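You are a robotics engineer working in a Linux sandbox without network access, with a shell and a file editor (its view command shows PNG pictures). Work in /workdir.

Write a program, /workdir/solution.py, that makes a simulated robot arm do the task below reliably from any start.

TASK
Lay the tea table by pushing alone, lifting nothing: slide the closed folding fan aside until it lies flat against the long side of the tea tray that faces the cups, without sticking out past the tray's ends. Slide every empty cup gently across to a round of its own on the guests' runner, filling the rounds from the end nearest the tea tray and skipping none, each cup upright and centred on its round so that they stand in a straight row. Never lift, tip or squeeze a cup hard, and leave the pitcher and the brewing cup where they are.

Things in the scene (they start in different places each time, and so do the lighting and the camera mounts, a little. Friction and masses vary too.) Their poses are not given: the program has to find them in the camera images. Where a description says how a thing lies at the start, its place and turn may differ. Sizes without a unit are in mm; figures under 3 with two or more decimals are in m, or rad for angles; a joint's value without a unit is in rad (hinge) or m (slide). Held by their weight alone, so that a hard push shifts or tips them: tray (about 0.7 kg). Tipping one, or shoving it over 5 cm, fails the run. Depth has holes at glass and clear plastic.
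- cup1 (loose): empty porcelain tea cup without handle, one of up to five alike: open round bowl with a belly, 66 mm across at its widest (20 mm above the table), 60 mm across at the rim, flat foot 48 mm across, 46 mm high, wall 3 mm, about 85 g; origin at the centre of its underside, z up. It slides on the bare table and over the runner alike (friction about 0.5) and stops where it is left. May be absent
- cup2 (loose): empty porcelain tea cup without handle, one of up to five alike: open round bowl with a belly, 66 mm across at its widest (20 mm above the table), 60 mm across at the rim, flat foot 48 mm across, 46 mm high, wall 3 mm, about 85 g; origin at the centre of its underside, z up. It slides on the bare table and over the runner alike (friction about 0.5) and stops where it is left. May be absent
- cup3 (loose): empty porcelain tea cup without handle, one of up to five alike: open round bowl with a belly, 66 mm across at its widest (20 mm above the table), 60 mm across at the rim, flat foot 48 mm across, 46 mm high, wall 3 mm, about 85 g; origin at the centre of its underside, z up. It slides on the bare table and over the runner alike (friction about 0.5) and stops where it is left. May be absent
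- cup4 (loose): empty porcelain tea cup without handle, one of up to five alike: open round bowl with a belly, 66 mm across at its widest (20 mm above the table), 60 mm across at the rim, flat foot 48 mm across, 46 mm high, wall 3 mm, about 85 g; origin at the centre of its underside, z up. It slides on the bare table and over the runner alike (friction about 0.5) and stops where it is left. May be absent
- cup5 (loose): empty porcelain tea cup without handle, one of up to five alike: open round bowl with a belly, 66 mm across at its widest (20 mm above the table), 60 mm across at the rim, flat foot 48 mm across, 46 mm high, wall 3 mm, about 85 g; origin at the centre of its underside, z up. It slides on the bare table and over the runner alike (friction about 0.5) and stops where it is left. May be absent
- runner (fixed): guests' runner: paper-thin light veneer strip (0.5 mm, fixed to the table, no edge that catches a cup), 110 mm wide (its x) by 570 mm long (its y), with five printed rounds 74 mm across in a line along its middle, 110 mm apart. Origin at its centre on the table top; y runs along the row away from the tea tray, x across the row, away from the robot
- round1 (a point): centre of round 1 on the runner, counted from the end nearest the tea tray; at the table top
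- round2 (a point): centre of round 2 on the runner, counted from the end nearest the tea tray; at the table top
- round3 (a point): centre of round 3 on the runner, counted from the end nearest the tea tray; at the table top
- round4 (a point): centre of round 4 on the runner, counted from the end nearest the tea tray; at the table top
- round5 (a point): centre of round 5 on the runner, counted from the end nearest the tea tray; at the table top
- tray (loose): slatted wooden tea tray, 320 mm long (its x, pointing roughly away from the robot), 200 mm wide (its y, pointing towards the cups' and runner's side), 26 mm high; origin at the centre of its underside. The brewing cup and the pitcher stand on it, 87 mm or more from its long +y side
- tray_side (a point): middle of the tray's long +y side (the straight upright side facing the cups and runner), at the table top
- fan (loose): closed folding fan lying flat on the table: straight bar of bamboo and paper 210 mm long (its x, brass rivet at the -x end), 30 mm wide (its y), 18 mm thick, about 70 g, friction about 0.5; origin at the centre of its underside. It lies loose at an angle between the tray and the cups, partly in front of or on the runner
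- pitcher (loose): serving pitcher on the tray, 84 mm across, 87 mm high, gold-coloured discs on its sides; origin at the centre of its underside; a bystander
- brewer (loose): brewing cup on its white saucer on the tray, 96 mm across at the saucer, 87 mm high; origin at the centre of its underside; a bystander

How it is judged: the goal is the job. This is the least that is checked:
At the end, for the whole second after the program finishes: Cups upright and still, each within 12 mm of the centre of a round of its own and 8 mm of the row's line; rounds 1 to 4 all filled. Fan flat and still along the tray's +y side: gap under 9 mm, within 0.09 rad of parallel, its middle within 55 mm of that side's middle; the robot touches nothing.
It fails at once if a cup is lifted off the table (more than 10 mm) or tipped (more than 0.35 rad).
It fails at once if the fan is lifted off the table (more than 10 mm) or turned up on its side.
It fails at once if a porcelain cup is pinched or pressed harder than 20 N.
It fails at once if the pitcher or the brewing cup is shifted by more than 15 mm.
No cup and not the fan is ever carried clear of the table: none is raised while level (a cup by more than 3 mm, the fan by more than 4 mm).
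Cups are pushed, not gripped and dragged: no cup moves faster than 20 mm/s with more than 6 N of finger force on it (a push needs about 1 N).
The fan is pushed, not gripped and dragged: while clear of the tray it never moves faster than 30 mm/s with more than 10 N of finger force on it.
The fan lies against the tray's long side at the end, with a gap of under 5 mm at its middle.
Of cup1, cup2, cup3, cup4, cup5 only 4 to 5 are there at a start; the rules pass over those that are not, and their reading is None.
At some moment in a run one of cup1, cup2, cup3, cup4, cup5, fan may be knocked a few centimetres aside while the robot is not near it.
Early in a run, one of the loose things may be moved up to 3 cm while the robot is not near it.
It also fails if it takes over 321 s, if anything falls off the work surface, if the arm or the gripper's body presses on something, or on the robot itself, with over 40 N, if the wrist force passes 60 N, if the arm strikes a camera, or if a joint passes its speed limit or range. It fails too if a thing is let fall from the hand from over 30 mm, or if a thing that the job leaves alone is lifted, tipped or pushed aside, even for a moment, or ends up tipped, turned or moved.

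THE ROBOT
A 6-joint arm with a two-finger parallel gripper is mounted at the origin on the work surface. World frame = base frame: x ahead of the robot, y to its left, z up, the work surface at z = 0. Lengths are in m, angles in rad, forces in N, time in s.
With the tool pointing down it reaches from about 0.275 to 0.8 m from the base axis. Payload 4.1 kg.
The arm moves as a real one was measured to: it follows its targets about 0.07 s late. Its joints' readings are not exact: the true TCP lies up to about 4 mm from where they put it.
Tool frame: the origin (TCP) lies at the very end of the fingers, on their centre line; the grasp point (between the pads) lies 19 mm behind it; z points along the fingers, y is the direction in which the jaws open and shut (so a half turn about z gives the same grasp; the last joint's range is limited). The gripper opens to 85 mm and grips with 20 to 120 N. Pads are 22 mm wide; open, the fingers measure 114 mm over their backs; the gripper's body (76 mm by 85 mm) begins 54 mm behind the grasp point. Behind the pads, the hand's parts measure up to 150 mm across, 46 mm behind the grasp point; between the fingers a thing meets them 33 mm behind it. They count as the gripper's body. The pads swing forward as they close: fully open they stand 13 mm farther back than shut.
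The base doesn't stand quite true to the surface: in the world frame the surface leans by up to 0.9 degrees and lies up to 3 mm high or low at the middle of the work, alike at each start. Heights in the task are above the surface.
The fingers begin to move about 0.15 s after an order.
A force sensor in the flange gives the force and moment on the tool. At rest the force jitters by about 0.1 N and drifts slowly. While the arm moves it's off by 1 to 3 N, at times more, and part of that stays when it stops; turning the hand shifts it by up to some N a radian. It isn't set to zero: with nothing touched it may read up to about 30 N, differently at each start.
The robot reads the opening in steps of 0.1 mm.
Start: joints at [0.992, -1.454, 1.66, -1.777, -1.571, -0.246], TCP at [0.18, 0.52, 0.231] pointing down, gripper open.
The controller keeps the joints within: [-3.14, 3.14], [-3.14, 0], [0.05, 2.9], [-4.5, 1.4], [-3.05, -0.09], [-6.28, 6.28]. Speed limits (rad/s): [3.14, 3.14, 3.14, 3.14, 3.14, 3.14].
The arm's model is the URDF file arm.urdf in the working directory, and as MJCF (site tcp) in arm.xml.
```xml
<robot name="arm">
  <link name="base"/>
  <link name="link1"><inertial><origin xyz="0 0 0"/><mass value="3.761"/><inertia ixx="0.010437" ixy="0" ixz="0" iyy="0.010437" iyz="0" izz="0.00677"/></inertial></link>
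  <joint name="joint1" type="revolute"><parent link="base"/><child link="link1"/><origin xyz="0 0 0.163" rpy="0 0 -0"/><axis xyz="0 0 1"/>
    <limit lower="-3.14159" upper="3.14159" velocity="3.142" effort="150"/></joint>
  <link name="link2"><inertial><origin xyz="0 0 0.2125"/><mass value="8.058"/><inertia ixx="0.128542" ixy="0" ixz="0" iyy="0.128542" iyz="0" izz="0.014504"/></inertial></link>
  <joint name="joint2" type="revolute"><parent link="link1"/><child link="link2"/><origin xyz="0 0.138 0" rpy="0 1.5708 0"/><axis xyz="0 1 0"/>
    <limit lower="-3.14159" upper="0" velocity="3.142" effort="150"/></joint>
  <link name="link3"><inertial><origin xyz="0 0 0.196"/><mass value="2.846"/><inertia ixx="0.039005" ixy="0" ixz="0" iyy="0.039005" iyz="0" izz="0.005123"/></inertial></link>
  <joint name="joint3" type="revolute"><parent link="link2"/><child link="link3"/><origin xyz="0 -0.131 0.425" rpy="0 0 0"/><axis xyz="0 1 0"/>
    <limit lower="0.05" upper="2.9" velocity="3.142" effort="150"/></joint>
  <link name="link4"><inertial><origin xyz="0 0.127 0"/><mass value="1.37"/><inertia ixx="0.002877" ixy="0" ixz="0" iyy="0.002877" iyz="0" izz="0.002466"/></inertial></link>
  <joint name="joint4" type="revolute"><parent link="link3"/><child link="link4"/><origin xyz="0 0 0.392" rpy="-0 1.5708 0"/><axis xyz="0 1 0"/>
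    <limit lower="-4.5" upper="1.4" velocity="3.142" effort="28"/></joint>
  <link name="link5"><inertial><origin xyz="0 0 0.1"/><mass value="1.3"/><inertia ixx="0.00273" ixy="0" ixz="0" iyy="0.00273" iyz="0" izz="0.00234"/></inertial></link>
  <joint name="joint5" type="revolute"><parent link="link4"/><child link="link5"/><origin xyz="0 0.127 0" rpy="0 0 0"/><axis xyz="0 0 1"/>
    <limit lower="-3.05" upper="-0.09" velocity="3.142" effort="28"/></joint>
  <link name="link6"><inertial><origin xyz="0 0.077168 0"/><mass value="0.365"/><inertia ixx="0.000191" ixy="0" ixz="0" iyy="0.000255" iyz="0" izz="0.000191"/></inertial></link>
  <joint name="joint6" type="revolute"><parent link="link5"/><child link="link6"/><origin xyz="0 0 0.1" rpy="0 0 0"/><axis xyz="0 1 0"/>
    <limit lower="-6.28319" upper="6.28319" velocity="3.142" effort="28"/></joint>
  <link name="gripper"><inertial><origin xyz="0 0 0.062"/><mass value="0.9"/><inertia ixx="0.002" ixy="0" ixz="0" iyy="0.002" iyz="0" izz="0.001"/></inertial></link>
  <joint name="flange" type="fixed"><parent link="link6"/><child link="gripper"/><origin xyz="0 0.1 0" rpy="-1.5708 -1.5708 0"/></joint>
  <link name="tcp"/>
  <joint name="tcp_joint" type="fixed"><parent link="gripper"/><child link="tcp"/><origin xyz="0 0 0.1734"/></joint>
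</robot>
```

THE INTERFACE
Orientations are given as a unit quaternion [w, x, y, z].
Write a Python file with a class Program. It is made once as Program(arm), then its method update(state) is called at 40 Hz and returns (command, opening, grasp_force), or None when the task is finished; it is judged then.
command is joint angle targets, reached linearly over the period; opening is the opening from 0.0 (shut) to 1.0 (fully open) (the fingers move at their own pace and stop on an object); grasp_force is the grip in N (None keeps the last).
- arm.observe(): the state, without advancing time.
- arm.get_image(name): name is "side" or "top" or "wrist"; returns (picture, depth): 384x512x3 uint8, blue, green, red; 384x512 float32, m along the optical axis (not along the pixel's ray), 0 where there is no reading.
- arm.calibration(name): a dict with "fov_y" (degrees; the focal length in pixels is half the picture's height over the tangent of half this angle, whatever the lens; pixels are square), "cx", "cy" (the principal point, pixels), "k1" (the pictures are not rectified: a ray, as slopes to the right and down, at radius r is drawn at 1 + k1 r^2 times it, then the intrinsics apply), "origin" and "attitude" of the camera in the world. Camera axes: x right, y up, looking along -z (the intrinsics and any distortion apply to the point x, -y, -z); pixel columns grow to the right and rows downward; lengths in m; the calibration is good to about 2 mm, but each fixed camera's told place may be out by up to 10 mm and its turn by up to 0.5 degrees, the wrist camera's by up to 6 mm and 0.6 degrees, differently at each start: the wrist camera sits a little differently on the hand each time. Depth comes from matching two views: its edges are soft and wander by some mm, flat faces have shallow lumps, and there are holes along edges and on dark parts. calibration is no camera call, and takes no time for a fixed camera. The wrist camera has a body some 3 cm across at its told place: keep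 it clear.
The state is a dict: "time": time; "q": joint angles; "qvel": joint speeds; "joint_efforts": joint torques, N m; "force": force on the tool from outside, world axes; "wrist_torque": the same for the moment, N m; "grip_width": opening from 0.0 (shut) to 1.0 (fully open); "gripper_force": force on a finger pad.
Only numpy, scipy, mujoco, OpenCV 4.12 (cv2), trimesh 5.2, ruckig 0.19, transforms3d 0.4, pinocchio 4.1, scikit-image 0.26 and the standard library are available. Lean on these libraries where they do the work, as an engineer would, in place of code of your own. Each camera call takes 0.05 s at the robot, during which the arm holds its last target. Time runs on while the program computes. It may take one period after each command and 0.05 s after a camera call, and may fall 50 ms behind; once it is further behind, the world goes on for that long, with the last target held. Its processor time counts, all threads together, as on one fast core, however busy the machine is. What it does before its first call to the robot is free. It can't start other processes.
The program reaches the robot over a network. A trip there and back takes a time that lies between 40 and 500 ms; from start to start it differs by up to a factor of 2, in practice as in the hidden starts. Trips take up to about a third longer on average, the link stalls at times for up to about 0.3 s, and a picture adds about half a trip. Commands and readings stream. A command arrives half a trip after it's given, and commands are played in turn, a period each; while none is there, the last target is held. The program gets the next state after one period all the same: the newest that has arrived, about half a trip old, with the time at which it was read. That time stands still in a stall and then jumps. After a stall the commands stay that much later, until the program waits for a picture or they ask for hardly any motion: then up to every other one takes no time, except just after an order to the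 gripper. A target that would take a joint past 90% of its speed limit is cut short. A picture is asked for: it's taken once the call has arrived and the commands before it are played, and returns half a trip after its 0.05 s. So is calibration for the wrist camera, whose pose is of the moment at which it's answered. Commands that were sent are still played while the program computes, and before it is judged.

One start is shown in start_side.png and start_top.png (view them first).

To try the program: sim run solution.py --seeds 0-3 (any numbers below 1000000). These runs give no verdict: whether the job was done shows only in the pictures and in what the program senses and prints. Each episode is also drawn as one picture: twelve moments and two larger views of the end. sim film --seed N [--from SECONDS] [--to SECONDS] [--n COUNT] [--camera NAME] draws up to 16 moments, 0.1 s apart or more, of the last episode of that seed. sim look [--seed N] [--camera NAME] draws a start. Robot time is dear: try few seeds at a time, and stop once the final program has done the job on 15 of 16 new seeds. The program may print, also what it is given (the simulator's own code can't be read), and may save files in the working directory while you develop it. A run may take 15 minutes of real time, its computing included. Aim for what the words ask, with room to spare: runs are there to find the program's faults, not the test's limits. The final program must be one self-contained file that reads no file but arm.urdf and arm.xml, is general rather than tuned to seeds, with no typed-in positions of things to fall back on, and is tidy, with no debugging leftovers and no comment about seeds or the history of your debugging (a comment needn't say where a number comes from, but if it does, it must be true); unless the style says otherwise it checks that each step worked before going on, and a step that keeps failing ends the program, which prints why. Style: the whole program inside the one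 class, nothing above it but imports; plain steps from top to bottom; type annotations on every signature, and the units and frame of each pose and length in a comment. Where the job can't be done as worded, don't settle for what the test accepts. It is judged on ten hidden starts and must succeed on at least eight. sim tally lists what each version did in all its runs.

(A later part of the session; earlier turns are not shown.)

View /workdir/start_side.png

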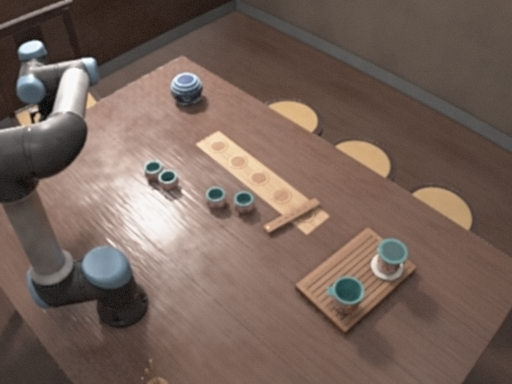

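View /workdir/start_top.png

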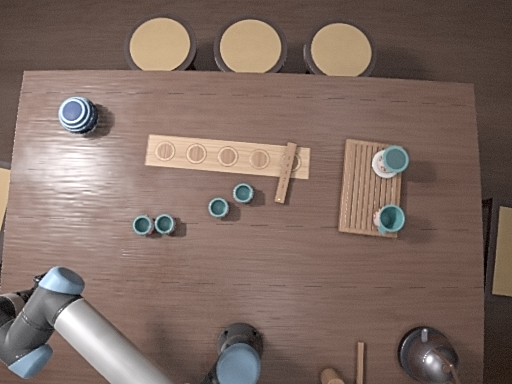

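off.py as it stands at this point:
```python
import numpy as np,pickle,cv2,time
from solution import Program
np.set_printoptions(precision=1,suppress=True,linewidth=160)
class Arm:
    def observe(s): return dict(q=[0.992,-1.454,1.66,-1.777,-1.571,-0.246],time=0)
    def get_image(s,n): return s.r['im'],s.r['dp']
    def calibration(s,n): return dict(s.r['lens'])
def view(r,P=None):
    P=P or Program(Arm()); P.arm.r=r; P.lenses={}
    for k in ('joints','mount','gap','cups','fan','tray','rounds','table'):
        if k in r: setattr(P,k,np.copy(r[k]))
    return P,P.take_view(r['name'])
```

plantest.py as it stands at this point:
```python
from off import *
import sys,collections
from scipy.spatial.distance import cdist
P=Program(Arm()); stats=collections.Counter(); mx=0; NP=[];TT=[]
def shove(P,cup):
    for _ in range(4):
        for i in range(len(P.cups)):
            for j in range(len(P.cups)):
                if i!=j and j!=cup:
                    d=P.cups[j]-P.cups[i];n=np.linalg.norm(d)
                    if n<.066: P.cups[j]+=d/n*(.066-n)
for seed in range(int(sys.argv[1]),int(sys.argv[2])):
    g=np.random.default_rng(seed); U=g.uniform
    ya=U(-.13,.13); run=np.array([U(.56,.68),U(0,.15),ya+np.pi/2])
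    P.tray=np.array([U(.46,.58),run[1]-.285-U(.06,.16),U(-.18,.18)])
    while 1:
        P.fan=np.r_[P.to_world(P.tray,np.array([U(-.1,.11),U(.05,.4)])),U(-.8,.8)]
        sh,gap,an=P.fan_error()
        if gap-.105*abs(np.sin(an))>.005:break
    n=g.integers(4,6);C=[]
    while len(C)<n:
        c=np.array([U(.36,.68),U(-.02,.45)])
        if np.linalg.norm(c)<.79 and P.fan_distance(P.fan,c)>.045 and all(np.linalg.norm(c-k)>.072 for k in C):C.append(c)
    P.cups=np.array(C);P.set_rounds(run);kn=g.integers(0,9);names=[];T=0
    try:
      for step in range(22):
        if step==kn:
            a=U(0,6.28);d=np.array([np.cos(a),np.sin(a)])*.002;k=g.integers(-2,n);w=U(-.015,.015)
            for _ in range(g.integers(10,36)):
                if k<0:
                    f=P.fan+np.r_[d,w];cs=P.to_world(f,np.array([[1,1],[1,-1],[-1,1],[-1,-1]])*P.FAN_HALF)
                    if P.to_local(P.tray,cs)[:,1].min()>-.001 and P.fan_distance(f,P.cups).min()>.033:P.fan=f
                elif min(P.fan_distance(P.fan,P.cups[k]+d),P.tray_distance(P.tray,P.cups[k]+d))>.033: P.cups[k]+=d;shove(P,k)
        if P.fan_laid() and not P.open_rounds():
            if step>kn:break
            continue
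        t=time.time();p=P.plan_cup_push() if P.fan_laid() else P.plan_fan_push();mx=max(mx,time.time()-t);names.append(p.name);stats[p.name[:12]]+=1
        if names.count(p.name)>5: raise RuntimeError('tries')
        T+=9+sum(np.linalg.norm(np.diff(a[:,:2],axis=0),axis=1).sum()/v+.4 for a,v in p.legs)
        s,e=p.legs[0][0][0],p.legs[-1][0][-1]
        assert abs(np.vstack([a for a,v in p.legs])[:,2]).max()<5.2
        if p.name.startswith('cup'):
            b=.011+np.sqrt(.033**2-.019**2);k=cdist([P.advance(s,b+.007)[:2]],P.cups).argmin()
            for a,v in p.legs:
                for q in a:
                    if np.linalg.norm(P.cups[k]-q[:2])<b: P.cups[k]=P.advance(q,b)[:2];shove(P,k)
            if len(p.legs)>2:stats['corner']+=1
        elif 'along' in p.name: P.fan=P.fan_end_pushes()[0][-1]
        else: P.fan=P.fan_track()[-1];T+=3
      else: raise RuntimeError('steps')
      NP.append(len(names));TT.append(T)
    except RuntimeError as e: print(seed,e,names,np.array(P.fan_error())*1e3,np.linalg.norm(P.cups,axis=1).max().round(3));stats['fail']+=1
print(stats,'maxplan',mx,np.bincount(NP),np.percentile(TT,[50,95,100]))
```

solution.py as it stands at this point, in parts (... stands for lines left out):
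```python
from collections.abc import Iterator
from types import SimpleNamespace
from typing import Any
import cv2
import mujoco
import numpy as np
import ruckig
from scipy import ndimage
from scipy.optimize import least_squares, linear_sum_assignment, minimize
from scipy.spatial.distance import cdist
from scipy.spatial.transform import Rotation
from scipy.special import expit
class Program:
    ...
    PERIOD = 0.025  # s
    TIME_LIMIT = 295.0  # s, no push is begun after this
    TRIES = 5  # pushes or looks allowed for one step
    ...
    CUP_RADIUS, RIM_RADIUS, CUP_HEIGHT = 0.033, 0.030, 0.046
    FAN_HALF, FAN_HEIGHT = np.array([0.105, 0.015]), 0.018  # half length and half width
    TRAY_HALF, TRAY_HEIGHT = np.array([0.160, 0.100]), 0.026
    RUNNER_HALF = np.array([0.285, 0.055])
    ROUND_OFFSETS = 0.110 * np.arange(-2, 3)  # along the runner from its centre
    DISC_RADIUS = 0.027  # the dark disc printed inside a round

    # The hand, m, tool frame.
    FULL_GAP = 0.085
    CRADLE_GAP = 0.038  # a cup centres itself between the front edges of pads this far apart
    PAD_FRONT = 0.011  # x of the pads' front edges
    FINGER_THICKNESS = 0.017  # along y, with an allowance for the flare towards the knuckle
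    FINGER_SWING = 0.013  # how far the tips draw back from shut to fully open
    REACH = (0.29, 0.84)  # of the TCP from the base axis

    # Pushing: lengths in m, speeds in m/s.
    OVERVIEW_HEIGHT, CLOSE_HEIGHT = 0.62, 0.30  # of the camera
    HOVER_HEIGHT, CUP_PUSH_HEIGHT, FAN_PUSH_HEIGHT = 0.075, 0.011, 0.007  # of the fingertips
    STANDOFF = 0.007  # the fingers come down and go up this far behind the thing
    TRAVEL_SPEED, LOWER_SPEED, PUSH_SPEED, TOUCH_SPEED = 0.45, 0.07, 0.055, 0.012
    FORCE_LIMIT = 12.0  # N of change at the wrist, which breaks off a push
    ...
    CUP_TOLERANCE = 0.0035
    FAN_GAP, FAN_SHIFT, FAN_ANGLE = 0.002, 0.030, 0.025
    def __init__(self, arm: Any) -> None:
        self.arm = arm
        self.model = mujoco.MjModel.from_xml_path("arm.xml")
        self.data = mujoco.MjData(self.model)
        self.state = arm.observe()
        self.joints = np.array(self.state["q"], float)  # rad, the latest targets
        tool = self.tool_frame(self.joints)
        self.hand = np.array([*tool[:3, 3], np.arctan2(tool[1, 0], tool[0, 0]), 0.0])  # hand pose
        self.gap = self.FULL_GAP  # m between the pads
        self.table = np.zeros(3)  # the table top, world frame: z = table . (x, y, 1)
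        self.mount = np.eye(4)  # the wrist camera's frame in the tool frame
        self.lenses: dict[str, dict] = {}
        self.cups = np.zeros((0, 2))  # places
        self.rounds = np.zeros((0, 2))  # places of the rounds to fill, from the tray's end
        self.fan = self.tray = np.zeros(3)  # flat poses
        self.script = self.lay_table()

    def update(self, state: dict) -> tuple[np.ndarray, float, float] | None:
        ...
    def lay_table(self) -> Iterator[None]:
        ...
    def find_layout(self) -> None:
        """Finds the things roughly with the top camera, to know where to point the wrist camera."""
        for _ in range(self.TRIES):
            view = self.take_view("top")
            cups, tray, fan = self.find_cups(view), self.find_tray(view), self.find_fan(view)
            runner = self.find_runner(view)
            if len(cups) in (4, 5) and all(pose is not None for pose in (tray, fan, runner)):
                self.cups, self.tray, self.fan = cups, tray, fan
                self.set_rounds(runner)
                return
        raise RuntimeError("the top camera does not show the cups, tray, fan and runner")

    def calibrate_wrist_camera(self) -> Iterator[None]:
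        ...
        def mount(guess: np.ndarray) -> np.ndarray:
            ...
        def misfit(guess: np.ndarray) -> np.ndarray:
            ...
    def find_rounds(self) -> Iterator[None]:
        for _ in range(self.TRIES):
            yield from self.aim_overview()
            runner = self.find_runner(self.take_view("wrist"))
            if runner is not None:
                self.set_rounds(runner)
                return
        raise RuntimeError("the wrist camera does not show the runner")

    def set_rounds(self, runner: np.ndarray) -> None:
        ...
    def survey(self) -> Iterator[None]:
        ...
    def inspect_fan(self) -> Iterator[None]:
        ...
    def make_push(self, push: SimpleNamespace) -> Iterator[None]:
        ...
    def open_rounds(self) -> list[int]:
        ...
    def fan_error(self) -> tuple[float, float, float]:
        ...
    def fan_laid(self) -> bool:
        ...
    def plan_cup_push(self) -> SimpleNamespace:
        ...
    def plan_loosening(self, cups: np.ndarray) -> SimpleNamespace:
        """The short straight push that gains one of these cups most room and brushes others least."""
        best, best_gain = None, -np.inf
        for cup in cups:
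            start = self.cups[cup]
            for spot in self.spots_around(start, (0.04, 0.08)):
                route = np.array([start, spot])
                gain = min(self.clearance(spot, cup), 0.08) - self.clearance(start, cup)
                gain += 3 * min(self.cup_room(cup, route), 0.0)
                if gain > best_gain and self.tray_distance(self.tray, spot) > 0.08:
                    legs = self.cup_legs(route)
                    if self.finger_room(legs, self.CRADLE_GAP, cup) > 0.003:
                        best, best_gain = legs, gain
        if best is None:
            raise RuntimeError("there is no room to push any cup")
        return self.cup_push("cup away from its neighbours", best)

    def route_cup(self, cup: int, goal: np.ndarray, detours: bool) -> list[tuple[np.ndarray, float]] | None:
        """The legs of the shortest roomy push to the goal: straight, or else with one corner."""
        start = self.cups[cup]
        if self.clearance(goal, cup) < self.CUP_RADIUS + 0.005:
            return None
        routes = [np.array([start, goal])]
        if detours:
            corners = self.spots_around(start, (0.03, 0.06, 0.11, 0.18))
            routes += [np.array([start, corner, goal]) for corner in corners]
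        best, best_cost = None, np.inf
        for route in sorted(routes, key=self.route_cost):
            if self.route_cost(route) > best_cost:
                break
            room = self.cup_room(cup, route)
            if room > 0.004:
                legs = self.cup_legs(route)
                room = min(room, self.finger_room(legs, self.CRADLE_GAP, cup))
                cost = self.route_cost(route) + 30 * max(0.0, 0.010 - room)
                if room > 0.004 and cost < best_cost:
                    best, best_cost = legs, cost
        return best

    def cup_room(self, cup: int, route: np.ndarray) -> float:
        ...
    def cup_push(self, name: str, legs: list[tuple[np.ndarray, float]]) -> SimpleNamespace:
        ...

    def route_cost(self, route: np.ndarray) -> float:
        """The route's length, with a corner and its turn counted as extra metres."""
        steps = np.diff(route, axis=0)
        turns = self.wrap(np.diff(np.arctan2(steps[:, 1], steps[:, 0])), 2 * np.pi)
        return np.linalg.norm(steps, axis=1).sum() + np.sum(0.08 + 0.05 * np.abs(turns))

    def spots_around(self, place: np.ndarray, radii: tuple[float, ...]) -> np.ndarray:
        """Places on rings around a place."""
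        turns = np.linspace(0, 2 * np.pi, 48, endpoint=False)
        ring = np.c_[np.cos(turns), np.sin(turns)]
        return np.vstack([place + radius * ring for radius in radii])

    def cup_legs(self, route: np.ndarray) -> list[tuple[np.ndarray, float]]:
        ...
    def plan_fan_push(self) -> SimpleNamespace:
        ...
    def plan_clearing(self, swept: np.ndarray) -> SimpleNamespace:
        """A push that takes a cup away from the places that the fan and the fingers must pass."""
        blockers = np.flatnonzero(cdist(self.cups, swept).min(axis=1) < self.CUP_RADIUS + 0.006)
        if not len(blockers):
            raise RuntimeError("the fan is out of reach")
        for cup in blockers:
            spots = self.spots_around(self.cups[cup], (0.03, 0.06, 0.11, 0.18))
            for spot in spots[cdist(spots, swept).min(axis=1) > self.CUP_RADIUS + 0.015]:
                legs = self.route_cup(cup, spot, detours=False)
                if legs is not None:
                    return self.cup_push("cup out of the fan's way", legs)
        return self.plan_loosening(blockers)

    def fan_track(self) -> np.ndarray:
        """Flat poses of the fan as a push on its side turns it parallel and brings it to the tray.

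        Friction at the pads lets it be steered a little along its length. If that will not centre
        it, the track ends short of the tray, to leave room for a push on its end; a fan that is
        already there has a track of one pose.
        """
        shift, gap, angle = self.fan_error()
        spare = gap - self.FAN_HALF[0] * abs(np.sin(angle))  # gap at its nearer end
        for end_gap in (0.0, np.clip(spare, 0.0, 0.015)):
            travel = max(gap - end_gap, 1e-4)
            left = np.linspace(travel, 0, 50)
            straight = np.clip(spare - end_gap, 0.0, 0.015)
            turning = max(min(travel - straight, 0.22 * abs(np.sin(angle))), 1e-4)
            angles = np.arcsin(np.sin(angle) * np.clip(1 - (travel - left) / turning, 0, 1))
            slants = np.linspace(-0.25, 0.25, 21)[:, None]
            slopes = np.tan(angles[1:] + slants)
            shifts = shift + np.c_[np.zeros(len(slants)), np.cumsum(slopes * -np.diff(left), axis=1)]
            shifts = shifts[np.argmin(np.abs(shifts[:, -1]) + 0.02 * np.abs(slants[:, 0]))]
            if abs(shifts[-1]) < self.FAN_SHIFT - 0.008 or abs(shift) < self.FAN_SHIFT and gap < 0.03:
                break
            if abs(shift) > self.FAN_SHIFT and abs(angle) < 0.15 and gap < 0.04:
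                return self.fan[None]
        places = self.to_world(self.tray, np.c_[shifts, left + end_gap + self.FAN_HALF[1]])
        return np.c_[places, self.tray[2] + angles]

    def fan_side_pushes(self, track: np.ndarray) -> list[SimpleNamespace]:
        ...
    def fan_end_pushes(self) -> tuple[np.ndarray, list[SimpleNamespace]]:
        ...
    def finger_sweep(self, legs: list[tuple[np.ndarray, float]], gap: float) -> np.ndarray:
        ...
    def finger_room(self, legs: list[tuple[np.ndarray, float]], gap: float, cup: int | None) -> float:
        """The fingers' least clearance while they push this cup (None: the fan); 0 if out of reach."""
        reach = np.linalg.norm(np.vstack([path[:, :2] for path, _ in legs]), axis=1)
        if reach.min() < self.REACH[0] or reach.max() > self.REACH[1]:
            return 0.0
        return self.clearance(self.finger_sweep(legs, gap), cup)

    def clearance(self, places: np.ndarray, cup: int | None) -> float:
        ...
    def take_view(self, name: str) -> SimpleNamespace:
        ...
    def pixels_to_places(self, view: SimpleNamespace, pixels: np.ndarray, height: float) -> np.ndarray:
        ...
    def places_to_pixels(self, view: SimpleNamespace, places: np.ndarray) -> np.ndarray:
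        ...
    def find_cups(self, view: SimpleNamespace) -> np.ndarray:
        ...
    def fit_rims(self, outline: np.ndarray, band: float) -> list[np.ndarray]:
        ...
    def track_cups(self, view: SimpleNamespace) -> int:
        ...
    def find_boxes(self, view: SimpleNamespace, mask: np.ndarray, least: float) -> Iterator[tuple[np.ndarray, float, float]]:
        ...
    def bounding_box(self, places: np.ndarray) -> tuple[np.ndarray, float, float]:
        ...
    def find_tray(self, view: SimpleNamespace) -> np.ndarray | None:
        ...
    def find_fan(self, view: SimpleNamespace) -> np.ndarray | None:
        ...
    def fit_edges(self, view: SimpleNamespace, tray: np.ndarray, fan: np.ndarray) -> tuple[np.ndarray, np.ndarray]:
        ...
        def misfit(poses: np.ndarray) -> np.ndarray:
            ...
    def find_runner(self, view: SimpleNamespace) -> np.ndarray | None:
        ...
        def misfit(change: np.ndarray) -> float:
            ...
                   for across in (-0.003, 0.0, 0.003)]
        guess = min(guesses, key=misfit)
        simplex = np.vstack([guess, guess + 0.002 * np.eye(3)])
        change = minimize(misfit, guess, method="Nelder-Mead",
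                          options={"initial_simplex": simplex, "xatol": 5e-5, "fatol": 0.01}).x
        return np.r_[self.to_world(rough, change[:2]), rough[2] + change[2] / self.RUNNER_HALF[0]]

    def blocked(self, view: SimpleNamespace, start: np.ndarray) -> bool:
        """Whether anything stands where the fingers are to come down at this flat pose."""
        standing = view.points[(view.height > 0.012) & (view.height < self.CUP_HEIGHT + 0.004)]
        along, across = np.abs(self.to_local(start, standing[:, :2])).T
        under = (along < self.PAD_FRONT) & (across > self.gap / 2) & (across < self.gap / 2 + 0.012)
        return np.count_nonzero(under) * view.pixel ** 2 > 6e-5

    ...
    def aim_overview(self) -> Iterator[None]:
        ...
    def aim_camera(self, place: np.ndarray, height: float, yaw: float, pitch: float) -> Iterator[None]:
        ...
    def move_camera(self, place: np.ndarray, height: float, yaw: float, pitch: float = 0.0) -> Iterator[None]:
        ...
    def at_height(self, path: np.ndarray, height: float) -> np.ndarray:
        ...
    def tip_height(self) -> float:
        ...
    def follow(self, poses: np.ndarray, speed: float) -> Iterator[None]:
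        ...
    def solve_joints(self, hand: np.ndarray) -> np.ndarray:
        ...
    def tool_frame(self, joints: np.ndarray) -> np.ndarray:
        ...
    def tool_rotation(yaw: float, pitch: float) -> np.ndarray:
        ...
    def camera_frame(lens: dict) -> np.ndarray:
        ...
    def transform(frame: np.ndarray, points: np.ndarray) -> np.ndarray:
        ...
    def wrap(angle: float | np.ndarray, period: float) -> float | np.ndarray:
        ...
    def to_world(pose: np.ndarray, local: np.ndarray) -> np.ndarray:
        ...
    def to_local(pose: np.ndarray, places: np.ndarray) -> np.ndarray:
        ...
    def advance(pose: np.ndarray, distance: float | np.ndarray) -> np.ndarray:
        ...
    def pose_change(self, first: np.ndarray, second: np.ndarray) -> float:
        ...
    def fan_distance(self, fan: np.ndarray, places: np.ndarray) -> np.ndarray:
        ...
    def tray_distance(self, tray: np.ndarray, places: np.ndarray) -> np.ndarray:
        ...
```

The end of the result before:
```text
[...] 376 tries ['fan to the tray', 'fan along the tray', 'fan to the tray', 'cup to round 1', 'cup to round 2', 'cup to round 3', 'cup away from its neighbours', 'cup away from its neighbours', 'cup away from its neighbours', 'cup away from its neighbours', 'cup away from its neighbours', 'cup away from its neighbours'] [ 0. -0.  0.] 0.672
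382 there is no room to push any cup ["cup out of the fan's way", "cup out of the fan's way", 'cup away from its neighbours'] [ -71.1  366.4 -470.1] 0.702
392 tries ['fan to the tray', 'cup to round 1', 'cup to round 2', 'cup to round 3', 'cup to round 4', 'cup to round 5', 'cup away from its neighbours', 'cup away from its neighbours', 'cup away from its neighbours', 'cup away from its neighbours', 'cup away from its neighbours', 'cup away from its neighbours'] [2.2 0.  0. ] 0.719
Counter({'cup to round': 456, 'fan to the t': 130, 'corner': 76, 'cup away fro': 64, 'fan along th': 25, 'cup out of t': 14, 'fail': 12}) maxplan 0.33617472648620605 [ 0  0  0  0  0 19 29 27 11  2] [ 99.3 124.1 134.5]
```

```bash
cd /workdir; sed -i 's/^        if names.count(p.name)>5/        if len(sys.argv)>3: print(p.name,(P.cups*1e3).round().tolist(),(P.rounds*1e3).round().tolist())\n&/' plantest.py; for s in 0 11 13 267; do python plantest.py $s $((s+1)) v | grep -B1 -m2 -E "^cup away|no room" | cut -c1-260; echo; done
```

```text
cup to round 5 [[600.0, -214.0], [592.0, 6.0], [636.0, 234.0], [588.0, 116.0], [596.0, -104.0]] [[600.0, -214.0], [596.0, -104.0], [592.0, 6.0], [588.0, 116.0], [585.0, 226.0]]
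cup away from its neighbours [[600.0, -214.0], [567.0, -39.0], [585.0, 226.0], [588.0, 116.0], [596.0, -104.0]] [[600.0, -214.0], [596.0, -104.0], [592.0, 6.0], [588.0, 116.0], [585.0, 226.0]]
cup away from its neighbours [[600.0, -214.0], [606.0, -50.0], [585.0, 226.0], [588.0, 116.0], [598.0, -115.0]] [[600.0, -214.0], [596.0, -104.0], [592.0, 6.0], [588.0, 116.0], [585.0, 226.0]]

cup to round 3 [[469.0, 222.0], [609.0, -19.0], [404.0, 350.0], [533.0, 206.0], [599.0, -129.0]] [[599.0, -129.0], [609.0, -19.0], [620.0, 90.0], [631.0, 200.0], [641.0, 309.0]]
cup away from its neighbours [[469.0, 222.0], [609.0, -19.0], [620.0, 90.0], [533.0, 206.0], [599.0, -129.0]] [[599.0, -129.0], [609.0, -19.0], [620.0, 90.0], [631.0, 200.0], [641.0, 309.0]]
cup away from its neighbours [[444.0, 223.0], [609.0, -19.0], [620.0, 90.0], [509.0, 238.0], [599.0, -129.0]] [[599.0, -129.0], [609.0, -19.0], [620.0, 90.0], [631.0, 200.0], [641.0, 309.0]]

cup to round 3 [[444.0, 351.0], [673.0, 12.0], [380.0, 366.0], [683.0, -97.0], [609.0, 440.0]] [[683.0, -97.0], [673.0, 12.0], [663.0, 122.0], [652.0, 231.0], [642.0, 341.0]]
cup away from its neighbours [[444.0, 351.0], [673.0, 12.0], [380.0, 366.0], [683.0, -97.0], [663.0, 122.0]] [[683.0, -97.0], [673.0, 12.0], [663.0, 122.0], [652.0, 231.0], [642.0, 341.0]]
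cup away from its neighbours [[409.0, 331.0], [673.0, 12.0], [360.0, 375.0], [683.0, -97.0], [663.0, 122.0]] [[683.0, -97.0], [673.0, 12.0], [663.0, 122.0], [652.0, 231.0], [642.0, 341.0]]

cup to round 4 [[265.0, -104.0], [611.0, -97.0], [609.0, 13.0], [606.0, 123.0], [517.0, 420.0]] [[611.0, -97.0], [609.0, 13.0], [606.0, 123.0], [604.0, 233.0], [602.0, 343.0]]
267 there is no room to push any cup ["cup out of the fan's way", 'fan to the tray', 'cup to round 1', 'cup to round 2', 'cup to round 3', 'cup to round 4'] [-3.8  0.   0. ] 0.648

Traceback (most recent call last):
  File "/workdir/plantest.py", line 54, in <module>
    print(stats,'maxplan',mx,np.bincount(NP),np.percentile(TT,[50,95,100]))
                                             ~~~~~~~~~~~~~^^^^^^^^^^^^^^^^
IndexError: index -1 is out of bounds for axis 0 with size 0
Traceback (most recent call last):
  File "/workdir/plantest.py", line 54, in <module>
    print(stats,'maxplan',mx,np.bincount(NP),np.percentile(TT,[50,95,100]))
                                             ~~~~~~~~~~~~~^^^^^^^^^^^^^^^^
IndexError: index -1 is out of bounds for axis 0 with size 0
Traceback (most recent call last):
  File "/workdir/plantest.py", line 54, in <module>
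    print(stats,'maxplan',mx,np.bincount(NP),np.percentile(TT,[50,95,100]))
                                             ~~~~~~~~~~~~~^^^^^^^^^^^^^^^^
IndexError: index -1 is out of bounds for axis 0 with size 0
Traceback (most recent call last):
  File "/workdir/plantest.py", line 54, in <module>
    print(stats,'maxplan',mx,np.bincount(NP),np.percentile(TT,[50,95,100]))
                                             ~~~~~~~~~~~~~^^^^^^^^^^^^^^^^
IndexError: index -1 is out of bounds for axis 0 with size 0
```

```bash
cd /workdir; cat > t1.py <<'E'
from off import *
P=Program(Arm())
P.cups=np.array([[469.0, 222.0], [609.0, -19.0], [620.0, 90.0], [533.0, 206.0], [599.0, -129.0]])/1e3
P.tray=np.array([.5,-.3,0]);P.fan=np.array([.5,-.285,0])
g=np.array([.631,.2]);s=P.cups[3]
for c in P.spots_around(s,(.06,)):
    r=np.array([s,c,g]);L=P.cup_legs(r);print((c-s)*1e3,round(P.cup_room(3,r)*1e3,1),[round(P.finger_room([l],.038,3)*1e3,1) for l in L])
E
python t1.py | sed -n '7,16p;30,40p'
```

```text
[42.4 42.4] inf [np.float64(-12.4), np.float64(-12.4), np.float64(13.5), np.float64(21.7), np.float64(23.4)]
[36.5 47.6] inf [np.float64(-8.4), np.float64(-8.5), np.float64(9.1), np.float64(20.9), np.float64(21.6)]
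[30. 52.] inf [np.float64(-5.0), np.float64(-5.6), np.float64(4.4), np.float64(19.4), np.float64(19.4)]
[23.  55.4] inf [np.float64(-0.5), np.float64(-3.7), np.float64(-0.7), np.float64(16.6), np.float64(16.6)]
[15.5 58. ] inf [np.float64(4.7), np.float64(-3.0), np.float64(-6.3), np.float64(12.9), np.float64(12.9)]
[ 7.8 59.5] -0.5 [np.float64(10.2), np.float64(-3.5), np.float64(-12.2), np.float64(8.4), np.float64(8.4)]
[ 0. 60.] -2.0 [np.float64(15.8), np.float64(-5.0), np.float64(-18.5), np.float64(3.3), np.float64(3.2)]
[-7.8 59.5] -4.6 [np.float64(21.5), np.float64(-7.6), np.float64(-25.1), np.float64(-2.5), np.float64(-2.5)]
[-15.5  58. ] -8.3 [np.float64(27.1), np.float64(-11.3), np.float64(-32.1), np.float64(-8.5), np.float64(-8.7)]
[-23.   55.4] -13.0 [np.float64(32.5), np.float64(-14.9), np.float64(-31.3), np.float64(-14.5), np.float64(-15.3)]
[-47.6 -36.5] -14.3 [np.float64(33.9), np.float64(-15.4), np.float64(-32.4), np.float64(-6.5), np.float64(-14.2)]
[-42.4 -42.4] -9.4 [np.float64(28.5), np.float64(-12.4), np.float64(-31.6), np.float64(-1.5), np.float64(-7.0)]
[-36.5 -47.6] -5.5 [np.float64(22.9), np.float64(-8.5), np.float64(-25.8), np.float64(3.8), np.float64(-0.1)]
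[-30. -52.] -2.6 [np.float64(17.3), np.float64(-5.6), np.float64(-20.2), np.float64(9.2), np.float64(6.5)]
[-23.  -55.4] -0.7 [np.float64(11.6), np.float64(-3.7), np.float64(-13.7), np.float64(14.5), np.float64(12.6)]
[-15.5 -58. ] inf [np.float64(6.1), np.float64(-3.0), np.float64(-7.8), np.float64(19.5), np.float64(18.4)]
[ -7.8 -59.5] inf [np.float64(0.8), np.float64(-3.5), np.float64(-2.1), np.float64(24.3), np.float64(23.7)]
[  0. -60.] inf [np.float64(-3.9), np.float64(-5.0), np.float64(3.1), np.float64(28.6), np.float64(22.0)]
[  7.8 -59.5] inf [np.float64(-7.6), np.float64(-7.6), np.float64(8.0), np.float64(32.6), np.float64(20.0)]
[ 15.5 -58. ] inf [np.float64(-11.3), np.float64(-11.3), np.float64(12.4), np.float64(36.0), np.float64(18.2)]
[ 23.  -55.4] inf [np.float64(-15.8), np.float64(-16.0), np.float64(16.3), np.float64(33.6), np.float64(16.8)]
```

```bash
cd /workdir; cat > ed.py <<'E'
s=open('solution.py').read()
def rep(a,b,n=1):
    global s
    assert s.count(a)==n,(a,s.count(a))
    s=s.replace(a,b)
def save(): open('solution.py','w').write(s)
E
python - <<'E'
from ed import *
rep("CRADLE_GAP = 0.038","CRADLE_GAP = 0.026")
rep("FINGER_THICKNESS = 0.017  # along y, with an allowance for the flare towards the knuckle","FINGER_THICKNESS = 0.015  # along y")
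rep("    REACH = (0.29, 0.84)  # of the TCP from the base axis\n","    REACH = (0.28, 0.86)  # of the TCP from the base axis\n    EASY_REACH = (0.36, 0.76)  # a cup this far from the base axis can be pushed from any side\n    BODY_RADIUS = 0.10  # about the tool's axis, taking in the knuckles and the camera\n")
rep("""            for spot in self.spots_around(start, (0.04, 0.08)):""","""            for spot in self.parking_spots(start):""")
rep("if gain > best_gain and self.tray_distance(self.tray, spot) > 0.08:","if gain > best_gain:")
rep("spots = self.spots_around(self.cups[cup], (0.03, 0.06, 0.11, 0.18))","spots = self.parking_spots(self.cups[cup])")
rep("corners = self.spots_around(start, (0.03, 0.06, 0.11, 0.18))\n            routes += [np.array([start, corner, goal]) for corner in corners]","routes += [np.array([start, corner, goal]) for corner in self.spots_around(start)]")
rep("""def spots_around(self, place: np.ndarray, radii: tuple[float, ...]) -> np.ndarray:
        \"\"\"Places on rings around a place.\"\"\"""","""def parking_spots(self, place: np.ndarray) -> np.ndarray:
        \"\"\"Places around a place, nearest first, where a cup is easy to get at again.\"\"\"
        spots = self.spots_around(place)
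        reach = np.linalg.norm(spots, axis=1)
        easy = (reach > self.EASY_REACH[0]) & (reach < self.EASY_REACH[1])
        return spots[easy & (self.tray_distance(self.tray, spots) > 0.10)]

    def spots_around(self, place: np.ndarray) -> np.ndarray:
        \"\"\"Places on rings around a place, nearest first.\"\"\"""")
rep("for radius in radii])","for radius in (0.03, 0.06, 0.11, 0.18)])")
rep("""        reach = np.linalg.norm(np.vstack([path[:, :2] for path, _ in legs]), axis=1)
        if reach.min() < self.REACH[0] or reach.max() > self.REACH[1]:
            return 0.0
""","""        places = np.vstack([path[:, :2] for path, _ in legs])
        reach = np.linalg.norm(places, axis=1)
        if reach.min() < self.REACH[0] or reach.max() > self.REACH[1]:
            return 0.0
        if np.any(cdist(places, self.clutter) < self.BODY_RADIUS):
            return 0.0
""")
rep("""                self.set_rounds(runner)
                return
        raise RuntimeError("the top""","""                self.set_rounds(runner)
                self.clutter = self.find_clutter(view)
                return
        raise RuntimeError("the top""")
rep("""        self.fan = self.tray =""","""        self.clutter = np.zeros((0, 2))  # places covered by tall things that are no part of the job
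        self.fan = self.tray =""")
rep("""    def blocked(""",'''    def find_clutter(self, view: SimpleNamespace) -> np.ndarray:
        """Places covered by tall things at the edge of the arm's reach, other than on the tray."""
        tall = ndimage.binary_opening((view.height > self.CUP_HEIGHT + 0.015) & (view.height < 0.3))
        places = view.points[tall][::5, :2]
        outlying = np.linalg.norm(places, axis=1) > self.EASY_REACH[1]
        return places[outlying & (self.tray_distance(self.tray, places) > 0.06)]

    def blocked(''')
rep("np.linspace(-0.25, 0.25, 21)","np.linspace(-0.3, 0.3, 25)")
save()
E
sed -i 's/\.019\*\*2/.013**2/' plantest.py
export OMP_NUM_THREADS=1; for i in 0 1 2 3; do python plantest.py ${i}00 $((i+1))00 > pt$i.txt 2>&1 & done; wait; cat pt?.txt | sed 's/cup away from its neighbours/away/g'
```

```text
5 tries ['fan to the tray', 'cup to round 1', 'cup to round 2', 'cup to round 4', 'away', 'away', 'away', 'away', 'away', 'away'] [10.7 -0.   0. ] 0.758
29 tries ['fan to the tray', 'cup to round 1', 'cup to round 2', 'cup to round 4', 'away', 'away', 'away', 'away', 'away', 'away'] [-0.4 -0.   0. ] 0.759
Counter({'cup to round': 491, 'fan to the t': 133, 'corner': 80, 'fan along th': 23, 'cup away fro': 12, 'cup out of t': 9, 'fail': 2}) maxplan 0.07214546203613281 [ 0  0  0  0  2 15 29 32 13  7] [101.3 131.8 141.2]
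191 tries ['fan to the tray', 'cup to round 1', 'cup to round 3', 'cup to round 4', 'cup to round 5', 'away', 'away', 'away', 'away', 'away', 'away'] [-3.4  0.   0. ] 0.758
Counter({'cup to round': 498, 'fan to the t': 131, 'corner': 65, 'fan along th': 25, 'cup away fro': 7, 'cup out of t': 7, 'fail': 1}) maxplan 0.1798708438873291 [ 0  0  0  0  0 13 38 24 20  4] [100.9 124.  135.8]
248 tries ['fan to the tray', 'cup to round 1', 'cup to round 2', 'cup to round 2', 'cup to round 4', 'away', 'away', 'away', 'away', 'away', 'away'] [7.1 0.  0. ] 0.759
295 tries ["cup out of the fan's way", 'away', 'away', 'away', 'away', 'away', 'away'] [  -9.   310.1 -378. ] 0.709
Counter({'cup to round': 486, 'fan to the t': 130, 'corner': 91, 'fan along th': 27, 'cup away fro': 18, 'cup out of t': 15, 'fail': 2}) maxplan 0.0827176570892334 [ 0  0  0  0  0 17 27 32 15  4  2  1] [103.  132.4 149.7]
382 there is no room to push any cup ["cup out of the fan's way", 'away', 'away', 'away', 'away', 'away'] [ -71.1  366.4 -470.1] 0.702
Counter({'cup to round': 479, 'fan to the t': 126, 'corner': 76, 'fan along th': 19, 'cup out of t': 14, 'cup away fro': 13, 'fail': 1}) maxplan 0.1700301170349121 [ 0  0  0  0  0 20 34 29 11  3  1  0  0  1] [ 99.  127.2 173.7]
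```

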